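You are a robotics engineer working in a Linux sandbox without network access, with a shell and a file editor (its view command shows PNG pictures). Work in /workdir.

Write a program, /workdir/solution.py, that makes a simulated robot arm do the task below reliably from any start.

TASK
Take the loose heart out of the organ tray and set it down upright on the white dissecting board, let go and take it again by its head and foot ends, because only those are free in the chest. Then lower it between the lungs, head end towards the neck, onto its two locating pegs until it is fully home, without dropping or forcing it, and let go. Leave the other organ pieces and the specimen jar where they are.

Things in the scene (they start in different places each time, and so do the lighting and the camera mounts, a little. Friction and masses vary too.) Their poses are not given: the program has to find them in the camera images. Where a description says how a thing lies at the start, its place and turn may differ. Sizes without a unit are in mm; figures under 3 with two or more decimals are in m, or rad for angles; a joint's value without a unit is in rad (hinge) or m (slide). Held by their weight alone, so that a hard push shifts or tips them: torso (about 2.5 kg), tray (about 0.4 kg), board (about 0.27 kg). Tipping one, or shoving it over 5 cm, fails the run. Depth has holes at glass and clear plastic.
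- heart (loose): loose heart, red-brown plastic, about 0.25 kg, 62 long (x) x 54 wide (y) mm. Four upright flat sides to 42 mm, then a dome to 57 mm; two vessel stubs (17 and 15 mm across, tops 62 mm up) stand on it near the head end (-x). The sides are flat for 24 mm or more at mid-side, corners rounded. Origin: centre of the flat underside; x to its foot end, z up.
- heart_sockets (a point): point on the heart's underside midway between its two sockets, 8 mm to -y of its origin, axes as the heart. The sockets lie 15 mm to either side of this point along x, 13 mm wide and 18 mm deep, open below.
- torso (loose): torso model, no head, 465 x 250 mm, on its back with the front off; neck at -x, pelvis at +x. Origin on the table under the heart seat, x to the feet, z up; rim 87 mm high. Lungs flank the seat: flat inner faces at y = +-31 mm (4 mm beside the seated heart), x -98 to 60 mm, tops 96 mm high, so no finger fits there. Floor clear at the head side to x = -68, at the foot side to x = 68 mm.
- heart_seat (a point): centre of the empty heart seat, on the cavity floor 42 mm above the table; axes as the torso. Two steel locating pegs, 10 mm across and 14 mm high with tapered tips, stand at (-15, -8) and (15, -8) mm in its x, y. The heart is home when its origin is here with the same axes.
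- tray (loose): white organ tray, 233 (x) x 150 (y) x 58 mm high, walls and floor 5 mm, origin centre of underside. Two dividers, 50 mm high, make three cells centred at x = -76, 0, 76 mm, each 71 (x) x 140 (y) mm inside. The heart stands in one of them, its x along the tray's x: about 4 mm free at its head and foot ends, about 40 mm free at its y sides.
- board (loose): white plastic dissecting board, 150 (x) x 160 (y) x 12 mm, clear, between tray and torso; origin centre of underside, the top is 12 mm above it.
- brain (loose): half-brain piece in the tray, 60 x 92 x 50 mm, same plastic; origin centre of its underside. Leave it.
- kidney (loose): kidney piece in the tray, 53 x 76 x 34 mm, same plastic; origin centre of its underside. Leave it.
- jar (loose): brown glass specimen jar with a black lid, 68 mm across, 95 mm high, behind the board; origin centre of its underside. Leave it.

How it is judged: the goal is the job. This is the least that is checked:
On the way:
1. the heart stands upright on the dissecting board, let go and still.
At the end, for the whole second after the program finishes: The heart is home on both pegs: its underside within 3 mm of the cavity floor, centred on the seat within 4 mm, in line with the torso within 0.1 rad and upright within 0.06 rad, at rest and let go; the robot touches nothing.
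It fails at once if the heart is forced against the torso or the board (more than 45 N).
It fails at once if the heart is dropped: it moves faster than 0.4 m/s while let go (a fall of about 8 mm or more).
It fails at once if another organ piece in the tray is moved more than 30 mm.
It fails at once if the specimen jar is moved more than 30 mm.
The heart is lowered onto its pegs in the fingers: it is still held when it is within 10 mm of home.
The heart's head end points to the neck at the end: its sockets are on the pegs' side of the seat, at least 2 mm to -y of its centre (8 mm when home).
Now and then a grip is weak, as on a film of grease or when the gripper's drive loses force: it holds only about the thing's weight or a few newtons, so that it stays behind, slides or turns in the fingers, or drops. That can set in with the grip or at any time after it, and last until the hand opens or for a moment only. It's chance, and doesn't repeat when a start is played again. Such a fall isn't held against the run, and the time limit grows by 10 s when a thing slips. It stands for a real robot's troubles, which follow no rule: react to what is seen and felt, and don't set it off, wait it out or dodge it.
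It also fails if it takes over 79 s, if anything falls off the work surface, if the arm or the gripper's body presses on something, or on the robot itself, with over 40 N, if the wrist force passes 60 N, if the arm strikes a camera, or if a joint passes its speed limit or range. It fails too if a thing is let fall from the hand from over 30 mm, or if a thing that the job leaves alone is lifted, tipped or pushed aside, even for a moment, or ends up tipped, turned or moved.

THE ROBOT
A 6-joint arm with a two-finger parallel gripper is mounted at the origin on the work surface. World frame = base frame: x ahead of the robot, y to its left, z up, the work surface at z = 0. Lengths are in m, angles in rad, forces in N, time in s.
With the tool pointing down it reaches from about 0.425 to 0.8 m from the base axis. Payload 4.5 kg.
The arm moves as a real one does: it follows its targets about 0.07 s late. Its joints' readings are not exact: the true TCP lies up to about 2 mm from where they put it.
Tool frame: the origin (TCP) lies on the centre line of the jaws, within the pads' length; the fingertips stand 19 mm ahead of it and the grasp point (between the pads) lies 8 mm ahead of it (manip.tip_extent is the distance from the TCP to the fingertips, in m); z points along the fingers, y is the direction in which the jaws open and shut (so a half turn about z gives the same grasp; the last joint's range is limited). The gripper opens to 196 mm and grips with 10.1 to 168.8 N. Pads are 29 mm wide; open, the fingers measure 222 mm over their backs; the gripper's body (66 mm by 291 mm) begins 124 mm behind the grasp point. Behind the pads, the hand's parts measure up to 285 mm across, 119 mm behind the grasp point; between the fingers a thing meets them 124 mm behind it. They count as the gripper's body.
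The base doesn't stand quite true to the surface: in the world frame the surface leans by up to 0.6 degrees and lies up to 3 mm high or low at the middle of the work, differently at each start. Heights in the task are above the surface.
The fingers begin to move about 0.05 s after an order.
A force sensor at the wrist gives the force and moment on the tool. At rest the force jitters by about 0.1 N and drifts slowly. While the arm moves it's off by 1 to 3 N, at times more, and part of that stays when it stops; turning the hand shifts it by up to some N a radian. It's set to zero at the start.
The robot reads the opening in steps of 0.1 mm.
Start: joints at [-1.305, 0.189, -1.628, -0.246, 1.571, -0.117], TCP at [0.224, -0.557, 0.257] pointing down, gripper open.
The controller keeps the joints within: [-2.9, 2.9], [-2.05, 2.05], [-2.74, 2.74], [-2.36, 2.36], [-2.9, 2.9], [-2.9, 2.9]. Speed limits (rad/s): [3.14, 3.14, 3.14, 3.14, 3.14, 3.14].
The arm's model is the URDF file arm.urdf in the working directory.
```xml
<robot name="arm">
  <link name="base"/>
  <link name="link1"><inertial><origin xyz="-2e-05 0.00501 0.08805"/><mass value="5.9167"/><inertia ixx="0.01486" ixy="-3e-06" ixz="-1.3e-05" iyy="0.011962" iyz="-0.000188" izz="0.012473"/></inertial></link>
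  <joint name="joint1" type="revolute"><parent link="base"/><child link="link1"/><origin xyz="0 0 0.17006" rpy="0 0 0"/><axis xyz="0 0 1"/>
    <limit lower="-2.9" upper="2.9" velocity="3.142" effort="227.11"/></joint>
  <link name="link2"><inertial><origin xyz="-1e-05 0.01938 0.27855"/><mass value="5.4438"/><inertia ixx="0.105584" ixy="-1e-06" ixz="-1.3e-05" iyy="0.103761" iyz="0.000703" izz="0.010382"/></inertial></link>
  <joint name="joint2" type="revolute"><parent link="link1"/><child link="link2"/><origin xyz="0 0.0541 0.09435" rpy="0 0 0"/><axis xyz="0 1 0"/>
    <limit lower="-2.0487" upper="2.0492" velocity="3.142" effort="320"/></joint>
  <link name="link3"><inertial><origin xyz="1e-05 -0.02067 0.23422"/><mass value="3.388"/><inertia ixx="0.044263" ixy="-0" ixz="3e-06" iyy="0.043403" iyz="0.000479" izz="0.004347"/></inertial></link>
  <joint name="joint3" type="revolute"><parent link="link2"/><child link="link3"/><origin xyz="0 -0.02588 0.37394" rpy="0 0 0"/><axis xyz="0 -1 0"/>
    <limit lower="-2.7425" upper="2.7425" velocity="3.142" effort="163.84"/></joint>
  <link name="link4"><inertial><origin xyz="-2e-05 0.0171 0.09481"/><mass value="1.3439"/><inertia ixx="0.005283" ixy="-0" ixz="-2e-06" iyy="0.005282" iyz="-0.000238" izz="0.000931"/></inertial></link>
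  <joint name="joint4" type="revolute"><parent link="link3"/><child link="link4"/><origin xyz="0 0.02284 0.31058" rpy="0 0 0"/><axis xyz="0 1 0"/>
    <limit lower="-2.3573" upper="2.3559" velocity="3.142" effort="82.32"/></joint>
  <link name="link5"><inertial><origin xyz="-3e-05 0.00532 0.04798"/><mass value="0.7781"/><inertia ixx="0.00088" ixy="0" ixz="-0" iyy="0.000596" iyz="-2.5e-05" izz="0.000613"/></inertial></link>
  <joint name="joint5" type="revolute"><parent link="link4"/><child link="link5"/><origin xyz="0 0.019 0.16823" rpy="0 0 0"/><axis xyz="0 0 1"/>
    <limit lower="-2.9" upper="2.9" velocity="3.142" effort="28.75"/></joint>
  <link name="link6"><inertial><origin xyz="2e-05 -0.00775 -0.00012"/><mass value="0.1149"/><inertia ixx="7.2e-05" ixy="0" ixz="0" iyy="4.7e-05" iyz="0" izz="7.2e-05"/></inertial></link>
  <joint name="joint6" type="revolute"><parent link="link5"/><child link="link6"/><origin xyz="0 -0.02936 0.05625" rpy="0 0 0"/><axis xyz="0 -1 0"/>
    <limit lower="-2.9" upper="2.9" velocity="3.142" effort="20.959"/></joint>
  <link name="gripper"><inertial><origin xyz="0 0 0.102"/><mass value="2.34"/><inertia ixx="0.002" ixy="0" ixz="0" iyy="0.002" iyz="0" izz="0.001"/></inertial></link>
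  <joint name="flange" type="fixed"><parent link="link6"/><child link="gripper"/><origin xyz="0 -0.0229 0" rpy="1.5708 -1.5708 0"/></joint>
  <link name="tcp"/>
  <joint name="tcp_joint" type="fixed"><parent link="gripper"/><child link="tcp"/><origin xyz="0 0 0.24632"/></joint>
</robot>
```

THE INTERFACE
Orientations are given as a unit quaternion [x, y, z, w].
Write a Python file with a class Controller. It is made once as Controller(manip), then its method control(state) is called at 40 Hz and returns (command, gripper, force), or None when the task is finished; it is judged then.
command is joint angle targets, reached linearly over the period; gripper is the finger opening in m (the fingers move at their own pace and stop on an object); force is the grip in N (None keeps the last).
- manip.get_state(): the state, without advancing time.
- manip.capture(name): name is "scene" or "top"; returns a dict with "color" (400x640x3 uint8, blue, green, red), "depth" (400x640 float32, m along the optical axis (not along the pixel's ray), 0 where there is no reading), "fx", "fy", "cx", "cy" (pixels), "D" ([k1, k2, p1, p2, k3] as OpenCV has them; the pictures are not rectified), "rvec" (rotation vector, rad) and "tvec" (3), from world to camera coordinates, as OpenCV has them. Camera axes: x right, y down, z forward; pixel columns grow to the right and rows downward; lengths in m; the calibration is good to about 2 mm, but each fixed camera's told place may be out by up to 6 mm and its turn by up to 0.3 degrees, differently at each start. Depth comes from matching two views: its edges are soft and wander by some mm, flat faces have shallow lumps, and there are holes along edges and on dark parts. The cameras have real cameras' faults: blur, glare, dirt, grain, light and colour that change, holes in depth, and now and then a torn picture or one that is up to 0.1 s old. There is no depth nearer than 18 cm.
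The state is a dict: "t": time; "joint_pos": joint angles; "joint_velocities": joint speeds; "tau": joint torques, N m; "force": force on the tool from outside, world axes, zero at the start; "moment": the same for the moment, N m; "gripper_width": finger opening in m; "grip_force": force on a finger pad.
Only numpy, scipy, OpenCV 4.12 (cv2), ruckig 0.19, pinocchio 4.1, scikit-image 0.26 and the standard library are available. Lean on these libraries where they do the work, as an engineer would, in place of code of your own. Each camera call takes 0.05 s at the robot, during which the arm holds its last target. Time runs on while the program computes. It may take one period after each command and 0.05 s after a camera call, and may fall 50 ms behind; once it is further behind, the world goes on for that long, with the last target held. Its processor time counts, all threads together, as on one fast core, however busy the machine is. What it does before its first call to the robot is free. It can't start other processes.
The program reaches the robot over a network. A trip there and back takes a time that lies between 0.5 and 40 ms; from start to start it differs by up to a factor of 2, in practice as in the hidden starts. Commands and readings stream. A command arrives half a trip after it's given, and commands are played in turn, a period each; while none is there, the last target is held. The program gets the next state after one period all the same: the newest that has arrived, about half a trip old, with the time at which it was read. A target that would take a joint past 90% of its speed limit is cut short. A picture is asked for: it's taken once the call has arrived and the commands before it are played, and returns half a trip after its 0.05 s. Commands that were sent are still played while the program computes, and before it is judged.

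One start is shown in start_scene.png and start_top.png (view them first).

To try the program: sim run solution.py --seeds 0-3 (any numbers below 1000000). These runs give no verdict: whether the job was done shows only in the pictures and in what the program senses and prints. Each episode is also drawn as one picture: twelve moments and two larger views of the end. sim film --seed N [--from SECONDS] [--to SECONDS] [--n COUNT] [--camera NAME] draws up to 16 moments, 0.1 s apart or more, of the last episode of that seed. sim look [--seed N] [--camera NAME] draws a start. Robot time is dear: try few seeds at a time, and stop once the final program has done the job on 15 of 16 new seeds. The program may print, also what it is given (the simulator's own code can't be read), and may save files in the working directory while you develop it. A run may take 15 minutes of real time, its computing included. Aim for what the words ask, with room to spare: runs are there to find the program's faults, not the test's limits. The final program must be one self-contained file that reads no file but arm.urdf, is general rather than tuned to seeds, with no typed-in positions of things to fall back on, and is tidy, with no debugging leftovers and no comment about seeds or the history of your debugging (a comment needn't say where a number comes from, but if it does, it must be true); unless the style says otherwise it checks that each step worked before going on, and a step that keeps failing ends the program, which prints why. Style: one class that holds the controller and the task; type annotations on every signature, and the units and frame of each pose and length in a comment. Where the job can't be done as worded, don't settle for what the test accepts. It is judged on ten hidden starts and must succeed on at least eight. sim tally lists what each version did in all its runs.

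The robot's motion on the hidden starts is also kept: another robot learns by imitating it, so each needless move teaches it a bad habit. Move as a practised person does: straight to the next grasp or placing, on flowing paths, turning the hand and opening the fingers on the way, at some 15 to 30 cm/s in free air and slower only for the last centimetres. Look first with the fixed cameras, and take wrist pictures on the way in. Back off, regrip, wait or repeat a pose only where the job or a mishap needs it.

View /workdir/start_scene.png

View /workdir/start_top.png

```bash
cd /workdir; ls -la; sim --help; sim run --help; sim look --help; sim film --help; nproc; python -V
```

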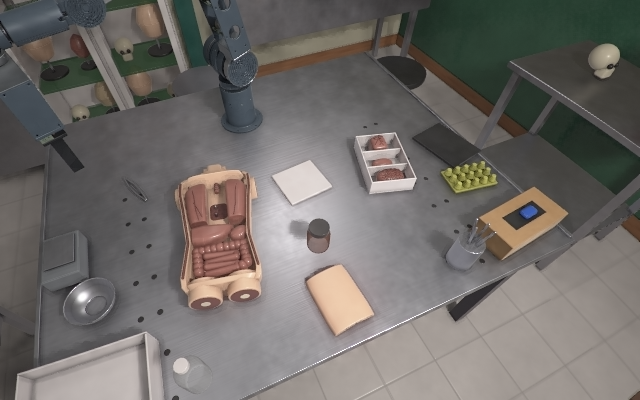

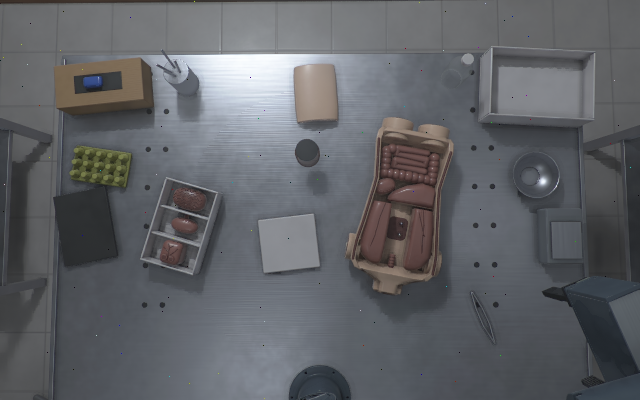

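```text
total 544
drwxr-xr-x  3 agent agent   4096 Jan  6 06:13 .
drwxr-xr-x 23 root  root    4096 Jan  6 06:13 ..
-rw-r--r--  1 agent agent   3059 Jan  1  1970 arm.urdf
drwxr-xr-x  2 agent agent   4096 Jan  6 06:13 pics
-rw-r--r--  1 agent agent 301095 Jan  1  1970 start_scene.png
-rw-r--r--  1 agent agent 236256 Jan  1  1970 start_top.png
usage: sim [-h] {run,look,film,tally} ...

positional arguments:
  {run,look,film,tally}

options:
  -h, --help            show this help message and exit
usage: sim run [-h] [--seeds SEEDS] [--film] program

positional arguments:
  program

options:
  -h, --help     show this help message and exit
  --seeds SEEDS
  --film
usage: sim look [-h] [--seed SEED] [--camera CAMERA]

options:
  -h, --help       show this help message and exit
  --seed SEED
  --camera CAMERA
usage: sim film [-h] [--seed SEED] [--from START] [--to STOP] [--n N]
                [--camera CAMERA]

options:
  -h, --help       show this help message and exit
  --seed SEED
  --from START
  --to STOP
  --n N
  --camera CAMERA
4
Python 3.13.15
```

```bash
cd /workdir; mkdir -p data; cat > grab.py <<'E'
import numpy as np, pickle, time, os
class Controller:
    def __init__(s, m):
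        s.m=m
    def control(s, st):
        out={'state':st,'top':[], 'scene':[]}
        for i in range(5):
            for n in ('top','scene'):
                out[n].append(s.m.capture(n))
        print(st, s.m.get_state()['t'], s.m.tip_extent, [a for a in dir(s.m) if not a.startswith('_')])
        k=len(os.listdir('data'))
        pickle.dump(out,open('data/g%d_%d.pkl'%(k,int(time.time()*1000)%100000),'wb'))
        return None
E
time sim run grab.py --seeds 0-1; ls data pics; sim tally
```

```text
seed 0: ran (1.87 s)
  peaks (forces smoothed over 0.04 s; joint_speed as a share of its limit): {'wrist_N': 0.04, 'joint_speed': 0.0}
  printed:
    {'t': 0.0, 'joint_pos': array([-1.30500086,  0.18888069, -1.62877021, -0.2456195 ,  1.57080331,
           -0.11700407]), 'joint_velocities': array([ 0.00022116, -0.00104957, -0.00109755, -0.00044394, -0.00073322,
           -0.00011177]), 'tau': array([-7.78888550e-02, -4.26968675e+01,  2.92721409e+01, -8.22282393e+00,
           -2.70626115e-02,  2.82976193e-03]), 'force': array([0., 0., 0.]), 'moment': array([-4.26964389e-05, -6.00752536e-04,  3.63401457e-04]), 'grip_force': 0.0, 'gripper_width': 0.19653099999999998} 0.5667 0.019 ['PlanningError', 'capture', 'get_state', 'tip_extent']
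seed 1: ran (1.87 s)
  peaks (forces smoothed over 0.04 s; joint_speed as a share of its limit): {'wrist_N': 0.03, 'joint_speed': 0.0}
  printed:
    {'t': 0.0, 'joint_pos': array([-1.30500316,  0.1892835 , -1.62877092, -0.2456242 ,  1.57079959,
           -0.11699903]), 'joint_velocities': array([-0.00019516,  0.00033294, -0.00045833, -0.0005659 ,  0.00078894,
            0.00059555]), 'tau': array([ 3.08981317e-01, -3.73118084e+01,  2.92356130e+01, -8.20775732e+00,
            1.28157077e-02,  6.81744906e-03]), 'force': array([0., 0., 0.]), 'moment': array([0.00696306, 0.00464177, 0.00262376]), 'grip_force': 0.0, 'gripper_width': 0.19653099999999998} 0.5667 0.019 ['PlanningError', 'capture', 'get_state', 'tip_extent']
2 run
data:
g0_44105.pkl
g1_45313.pkl

pics:
version 1, grab.py: 2 runs, on seeds 0-1; peak wrist force 0 N, highest fall 0 mm, largest shift of a thing to be left alone 0 mm
The program as it stands hasn't run.

real	0m16.115s
user	0m0.034s
sys	0m0.013s
```

```bash
cd /workdir; sed -i 's/print(st.*/pass/' grab.py; sim run grab.py --seeds 2-11 >/dev/null; ls data pics; cat > v.py <<'E'
import pickle,glob,numpy as np,cv2
fs=sorted(glob.glob('data/g*.pkl'),key=lambda f:int(f.split('/g')[1].split('_')[0]))
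ims=[];ims2=[]
for f in fs:
    d=pickle.load(open(f,'rb'))
    for n in ('top','scene'):
        c=d[n][0];R=cv2.Rodrigues(np.array(c['rvec']))[0]
        print(f,n,np.round(-R.T@np.array(c['tvec']),3),np.round(R[2],3),[round(c[k],1) for k in('fx','fy','cx','cy')],np.round(c['D'],3))
    ims.append(d['top'][0]['color']);ims2.append(d['scene'][0]['color'])
cv2.imwrite('a.png',np.vstack([np.hstack(ims[i:i+3]) for i in range(0,12,3)]))
cv2.imwrite('b.png',np.vstack([np.hstack(ims2[i:i+3]) for i in range(0,12,3)]))
E
python v.py; python -c "import matplotlib"
```

View /workdir/a.png

View /workdir/b.png

```text
data:
g0_44105.pkl
g10_24876.pkl
g11_25543.pkl
g1_45313.pkl
g2_73855.pkl
g3_74328.pkl
g4_74374.pkl
g5_75172.pkl
g6_88729.pkl
g7_89669.pkl
g8_89852.pkl
g9_93927.pkl

pics:
data/g0_44105.pkl top [0.453 0.006 1.229] [ 0.083  0.    -0.997] [427.8, 427.8, 319.8, 199.3] [0. 0. 0. 0. 0.]
data/g0_44105.pkl scene [ 1.104 -0.236  0.825] [-0.565  0.254 -0.785] [325.0, 323.2, 297.2, 206.1] [ 0.021 -0.033  0.     0.     0.   ]
data/g1_45313.pkl top [ 0.461 -0.012  1.21 ] [ 0.082  0.003 -0.997] [427.8, 427.8, 319.8, 199.3] [0. 0. 0. 0. 0.]
data/g1_45313.pkl scene [ 1.095 -0.22   0.869] [-0.547  0.224 -0.807] [325.0, 323.2, 297.2, 206.1] [ 0.021 -0.033  0.     0.     0.   ]
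data/g2_73855.pkl top [0.455 0.002 1.231] [ 0.067  0.013 -0.998] [427.8, 427.8, 319.8, 199.3] [0. 0. 0. 0. 0.]
data/g2_73855.pkl scene [ 1.105 -0.227  0.857] [-0.545  0.218 -0.81 ] [325.0, 323.2, 297.2, 206.1] [ 0.021 -0.033  0.     0.     0.   ]
data/g3_74328.pkl top [ 0.451 -0.005  1.235] [ 0.089  0.014 -0.996] [427.8, 427.8, 319.8, 199.3] [0. 0. 0. 0. 0.]
data/g3_74328.pkl scene [ 1.116 -0.198  0.854] [-0.579  0.219 -0.785] [325.0, 323.2, 297.2, 206.1] [ 0.021 -0.033  0.     0.     0.   ]
data/g4_74374.pkl top [0.452 0.014 1.233] [ 0.089 -0.017 -0.996] [427.8, 427.8, 319.8, 199.3] [0. 0. 0. 0. 0.]
data/g4_74374.pkl scene [ 1.112 -0.215  0.852] [-0.555  0.208 -0.806] [325.0, 323.2, 297.2, 206.1] [ 0.021 -0.033  0.     0.     0.   ]
data/g5_75172.pkl top [0.453 0.007 1.219] [ 0.077 -0.01  -0.997] [427.8, 427.8, 319.8, 199.3] [0. 0. 0. 0. 0.]
data/g5_75172.pkl scene [ 1.101 -0.235  0.851] [-0.548  0.237 -0.802] [325.0, 323.2, 297.2, 206.1] [ 0.021 -0.033  0.     0.     0.   ]
data/g6_88729.pkl top [ 0.489 -0.011  1.225] [ 0.059 -0.    -0.998] [427.8, 427.8, 319.8, 199.3] [0. 0. 0. 0. 0.]
data/g6_88729.pkl scene [ 1.102 -0.222  0.858] [-0.554  0.237 -0.798] [325.0, 323.2, 297.2, 206.1] [ 0.021 -0.033  0.     0.     0.   ]
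data/g7_89669.pkl top [ 0.434 -0.014  1.213] [ 0.099  0.025 -0.995] [427.8, 427.8, 319.8, 199.3] [0. 0. 0. 0. 0.]
data/g7_89669.pkl scene [ 1.085 -0.239  0.831] [-0.548  0.238 -0.802] [325.0, 323.2, 297.2, 206.1] [ 0.021 -0.033  0.     0.     0.   ]
data/g8_89852.pkl top [0.479 0.015 1.224] [ 0.062 -0.025 -0.998] [427.8, 427.8, 319.8, 199.3] [0. 0. 0. 0. 0.]
data/g8_89852.pkl scene [ 1.131 -0.215  0.826] [-0.597  0.21  -0.775] [325.0, 323.2, 297.2, 206.1] [ 0.021 -0.033  0.     0.     0.   ]
data/g9_93927.pkl top [0.462 0.009 1.233] [ 0.085 -0.008 -0.996] [427.8, 427.8, 319.8, 199.3] [0. 0. 0. 0. 0.]
data/g9_93927.pkl scene [ 1.108 -0.205  0.837] [-0.564  0.229 -0.793] [325.0, 323.2, 297.2, 206.1] [ 0.021 -0.033  0.     0.     0.   ]
data/g10_24876.pkl top [ 0.488 -0.009  1.241] [ 0.036 -0.002 -0.999] [427.8, 427.8, 319.8, 199.3] [0. 0. 0. 0. 0.]
data/g10_24876.pkl scene [ 1.103 -0.213  0.849] [-0.537  0.23  -0.811] [325.0, 323.2, 297.2, 206.1] [ 0.021 -0.033  0.     0.     0.   ]
data/g11_25543.pkl top [0.445 0.002 1.236] [ 0.088  0.01  -0.996] [427.8, 427.8, 319.8, 199.3] [0. 0. 0. 0. 0.]
data/g11_25543.pkl scene [ 1.086 -0.196  0.853] [-0.555  0.201 -0.807] [325.0, 323.2, 297.2, 206.1] [ 0.021 -0.033  0.     0.     0.   ]
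Traceback (most recent call last):
  File "<string>", line 1, in <module>
    import matplotlib
ModuleNotFoundError: No module named 'matplotlib'
```

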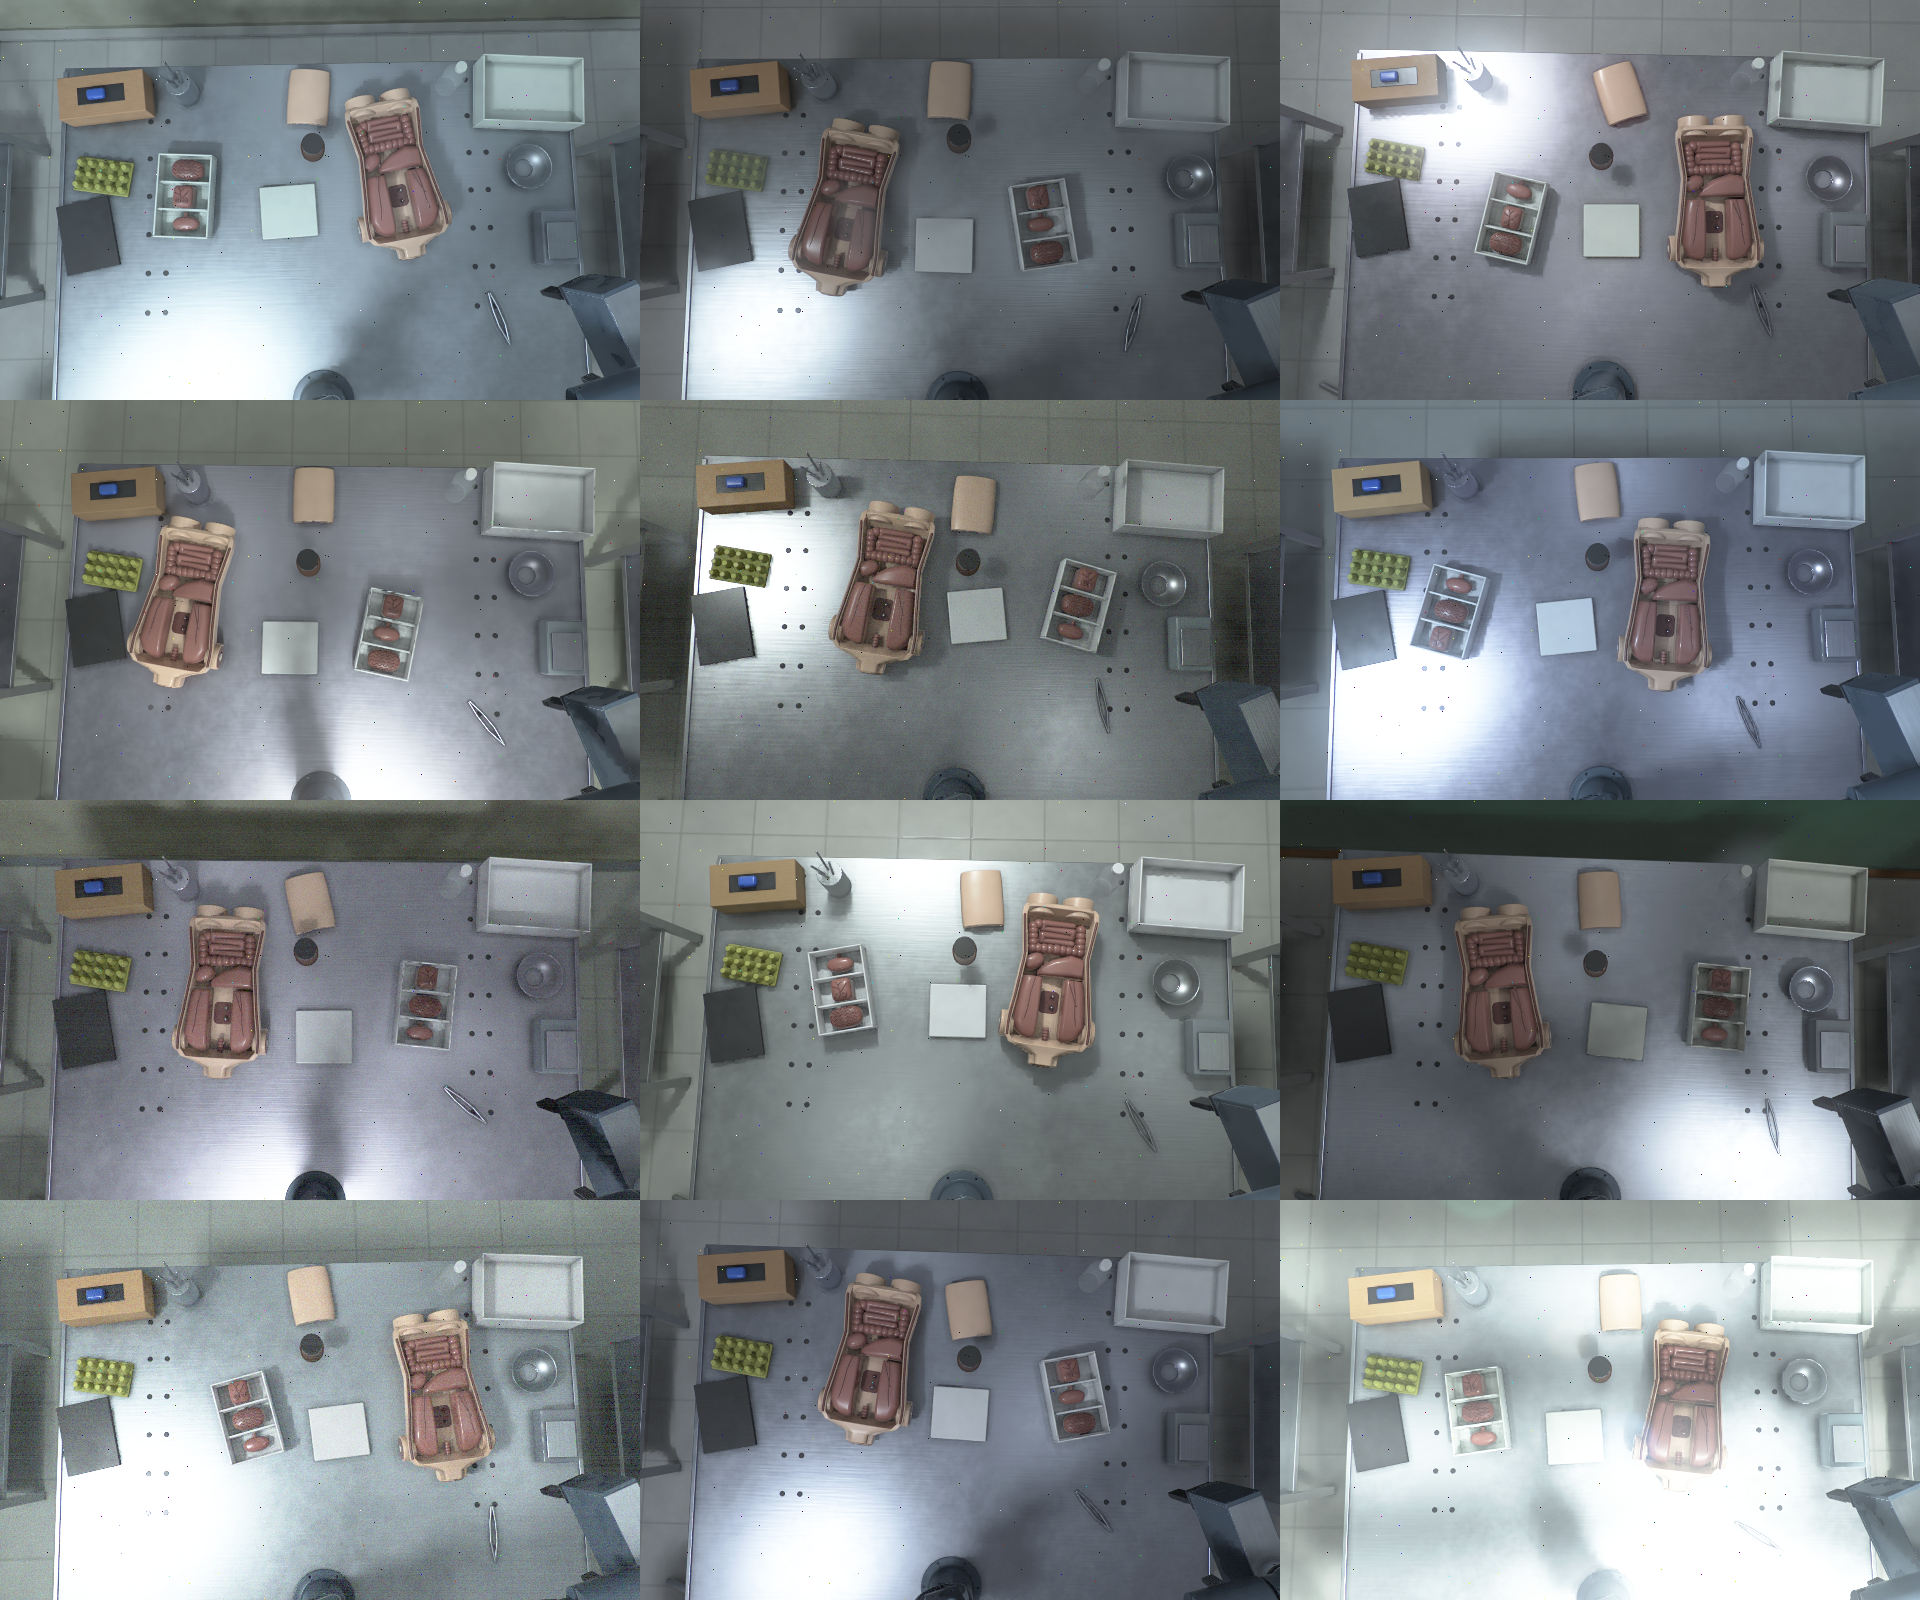

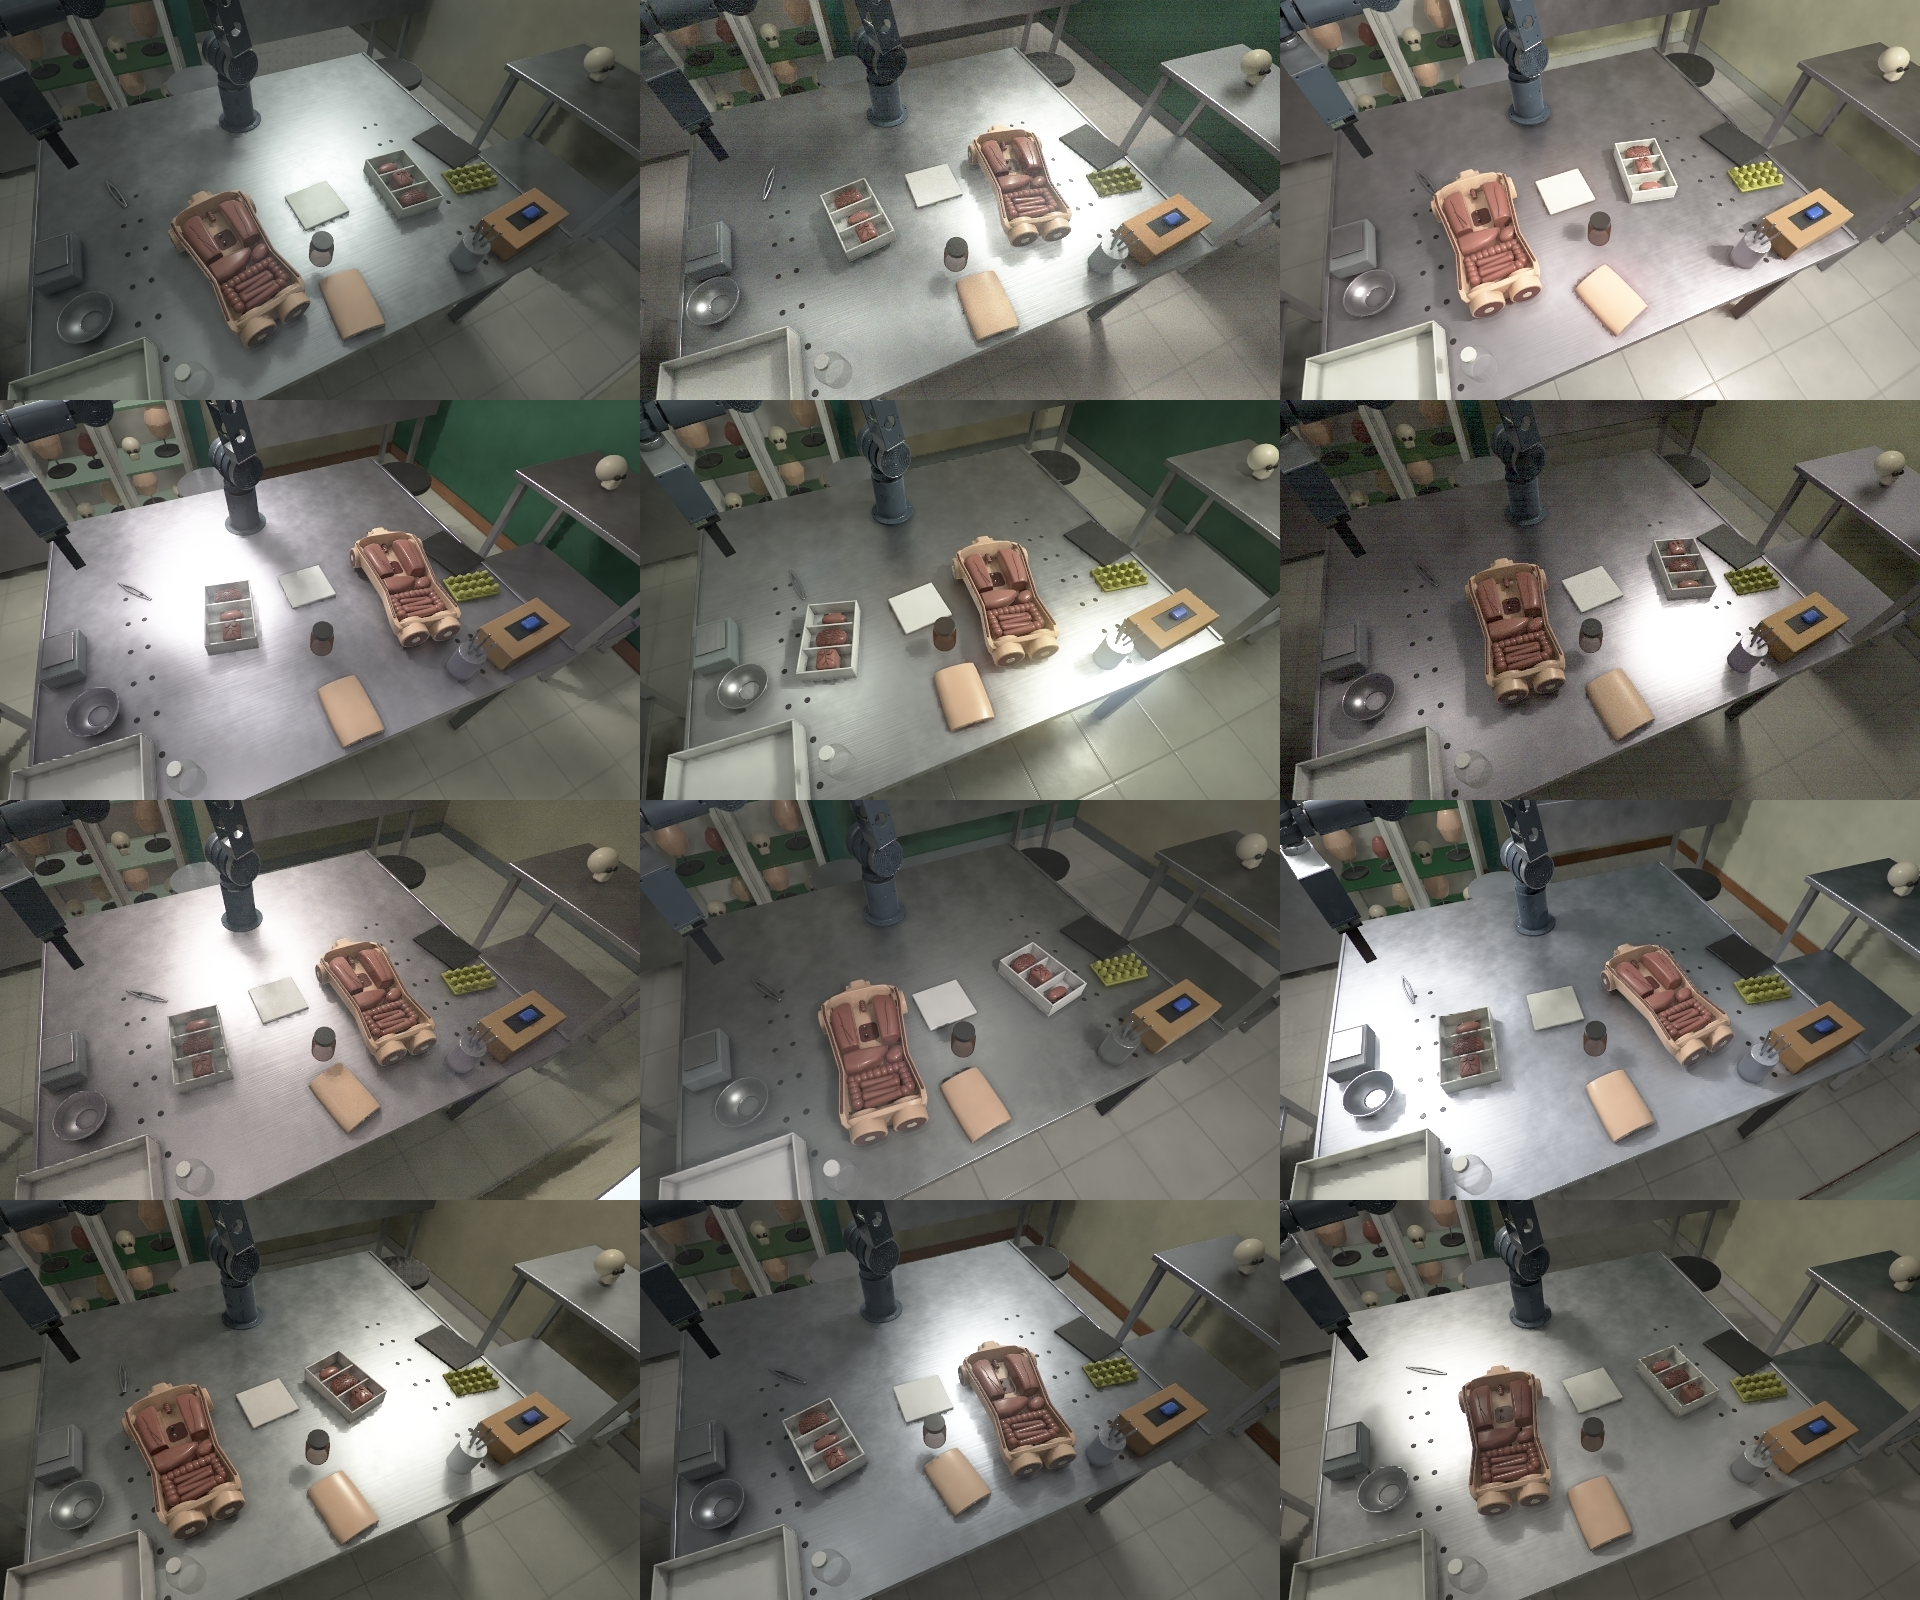

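```bash
cd /workdir; cat > lib.py <<'E'
import pickle,glob,numpy as np,cv2
def load():
    fs=sorted(glob.glob('data/g*.pkl'),key=lambda f:int(f.split('/g')[1].split('_')[0]))
    return [pickle.load(open(f,'rb')) for f in fs]
def cloud(c,depth=None):
    d=c['depth'] if depth is None else depth
    K=np.array([[c['fx'],0,c['cx']],[0,c['fy'],c['cy']],[0,0,1]])
    u,v=np.meshgrid(np.arange(640.),np.arange(400.))
    n=cv2.undistortPoints(np.stack([u,v],-1).reshape(-1,1,2),K,np.array(c['D'])).reshape(400,640,2)
    P=np.dstack([n*d[...,None],d]);R=cv2.Rodrigues(np.array(c['rvec']))[0]
    return (P-np.array(c['tvec']).ravel())@R
def med(cs):
    D=np.stack([c['depth'] for c in cs]).astype(float);D[D==0]=np.nan
    import warnings;warnings.simplefilter('ignore')
    return np.nanmedian(D,0),np.median(np.stack([c['color'] for c in cs]),0).astype(np.uint8)
def cm(z,lo,hi):
    im=cv2.applyColorMap(np.clip(np.nan_to_num((z-lo)/(hi-lo))*255,0,255).astype(np.uint8),cv2.COLORMAP_TURBO);im[np.isnan(z)]=0;return im
E
cat > v.py <<'E'
from lib import *
D=load();rows=[]
for i in (0,11):
    d,c=med(D[i]['top']);P=cloud(D[i]['top'][0],d)
    d1=D[i]['top'][0]['depth'].copy();d1[d1==0]=np.nan
    s=np.s_[80:300,140:470]
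    rows.append([cv2.resize(x[s],None,fx=3,fy=3,interpolation=cv2.INTER_NEAREST) for x in(c,cm(P[...,2],-.01,.11))])
    print(np.nanmedian(np.nanstd([np.where(x['depth']>0,x['depth'],np.nan) for x in D[i]['top']],0)[s]))
d,c=med(D[0]['scene']);P=cloud(D[0]['scene'][0],d);s=np.s_[130:350,140:470]
rows.append([cv2.resize(x[s],None,fx=3,fy=3,interpolation=cv2.INTER_NEAREST) for x in(c,cm(P[...,2],-.01,.11))])
cv2.imwrite('a.png',np.vstack([np.hstack(r) for r in rows]))
E
python v.py
```

View /workdir/a.png

```text
0.0027833763
0.0027297041
```

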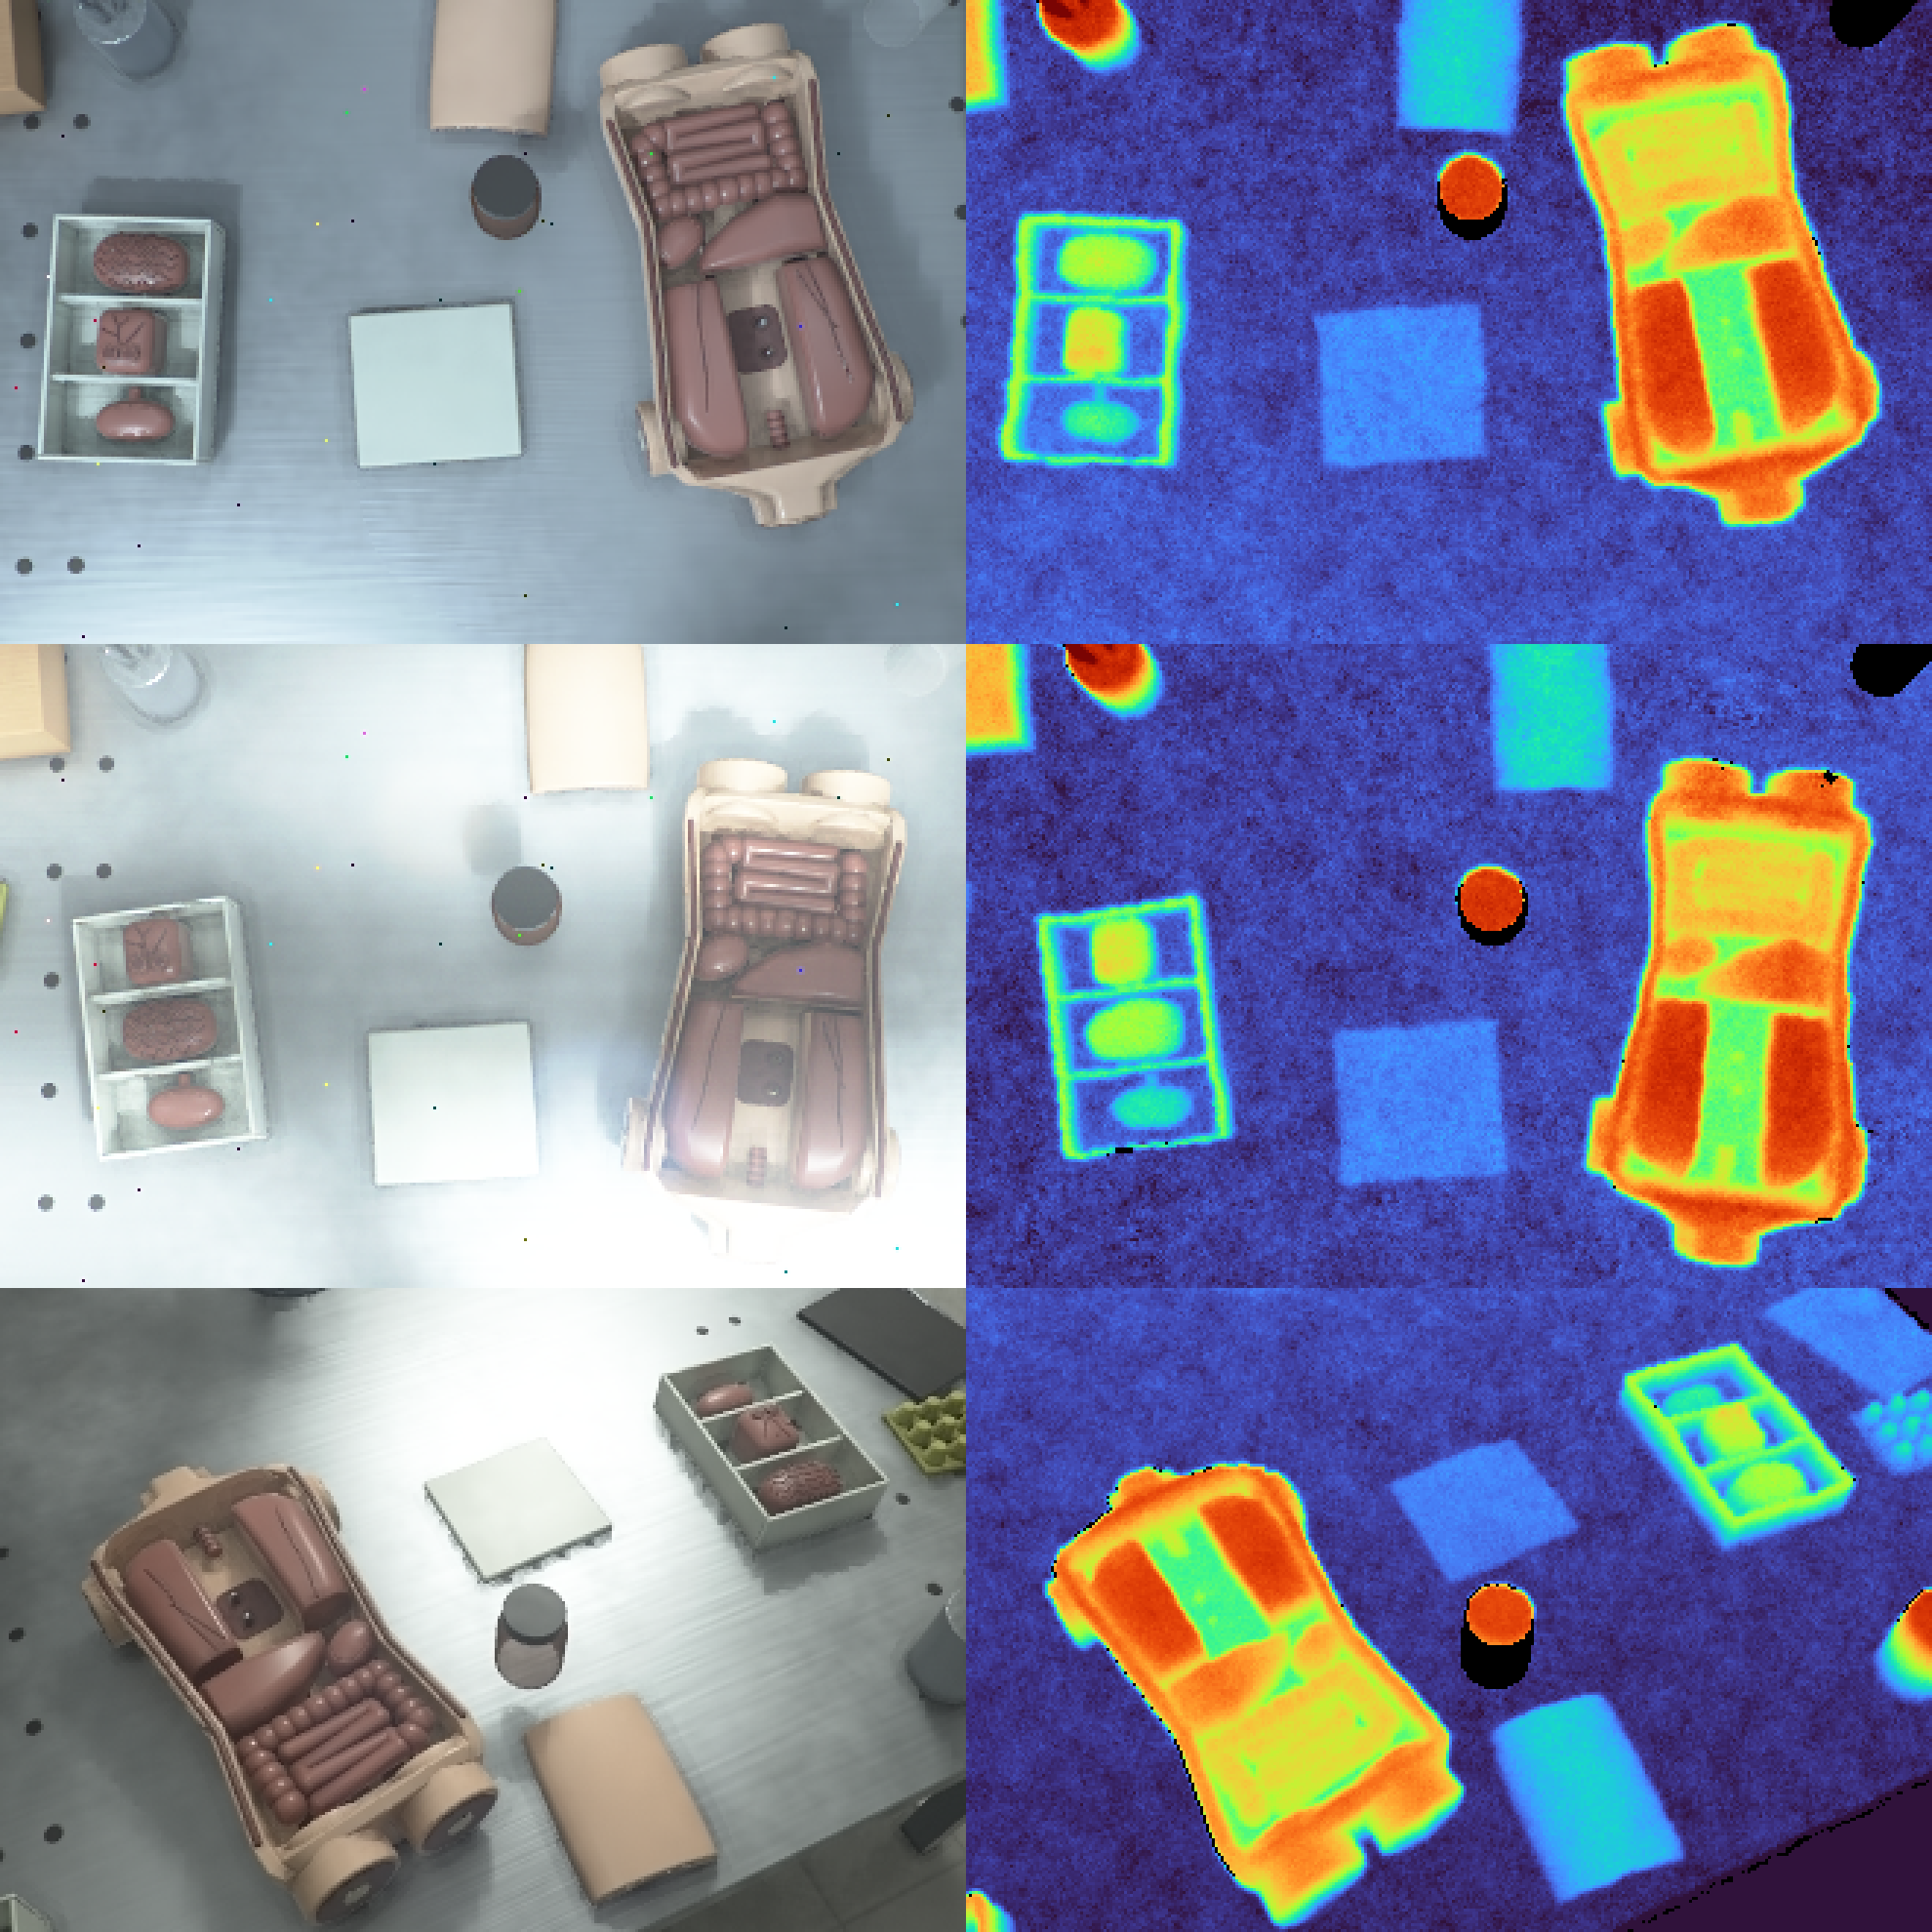

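```bash
cd /workdir; cat > v.py <<'E'
from lib import *
D=load();rows=[]
hp=[(184,196),(398,196),(232,215),(393,205),(447,178),(162,237),(427,175),(202,189),(441,179),(239,191),(426,169),(193,185)]
for i in range(12):
    d,c=med(D[i]['top']);P=cloud(D[i]['top'][0],d)
    u,v=hp[i];s=np.s_[v-20:v+20,u-20:u+20]
    tab=np.nanmedian(P[v-60:v+60,u-60:u+60,2][P[v-60:v+60,u-60:u+60,2]<.012])
    rows.append(np.hstack([cv2.resize(x[s],None,fx=8,fy=8,interpolation=cv2.INTER_CUBIC) for x in(c,cm(P[...,2]-tab,.04,.075))]))
cv2.imwrite('a.png',np.vstack([np.hstack(rows[i:i+3]) for i in range(0,12,3)]))
E
python v.py
```

View /workdir/a.png

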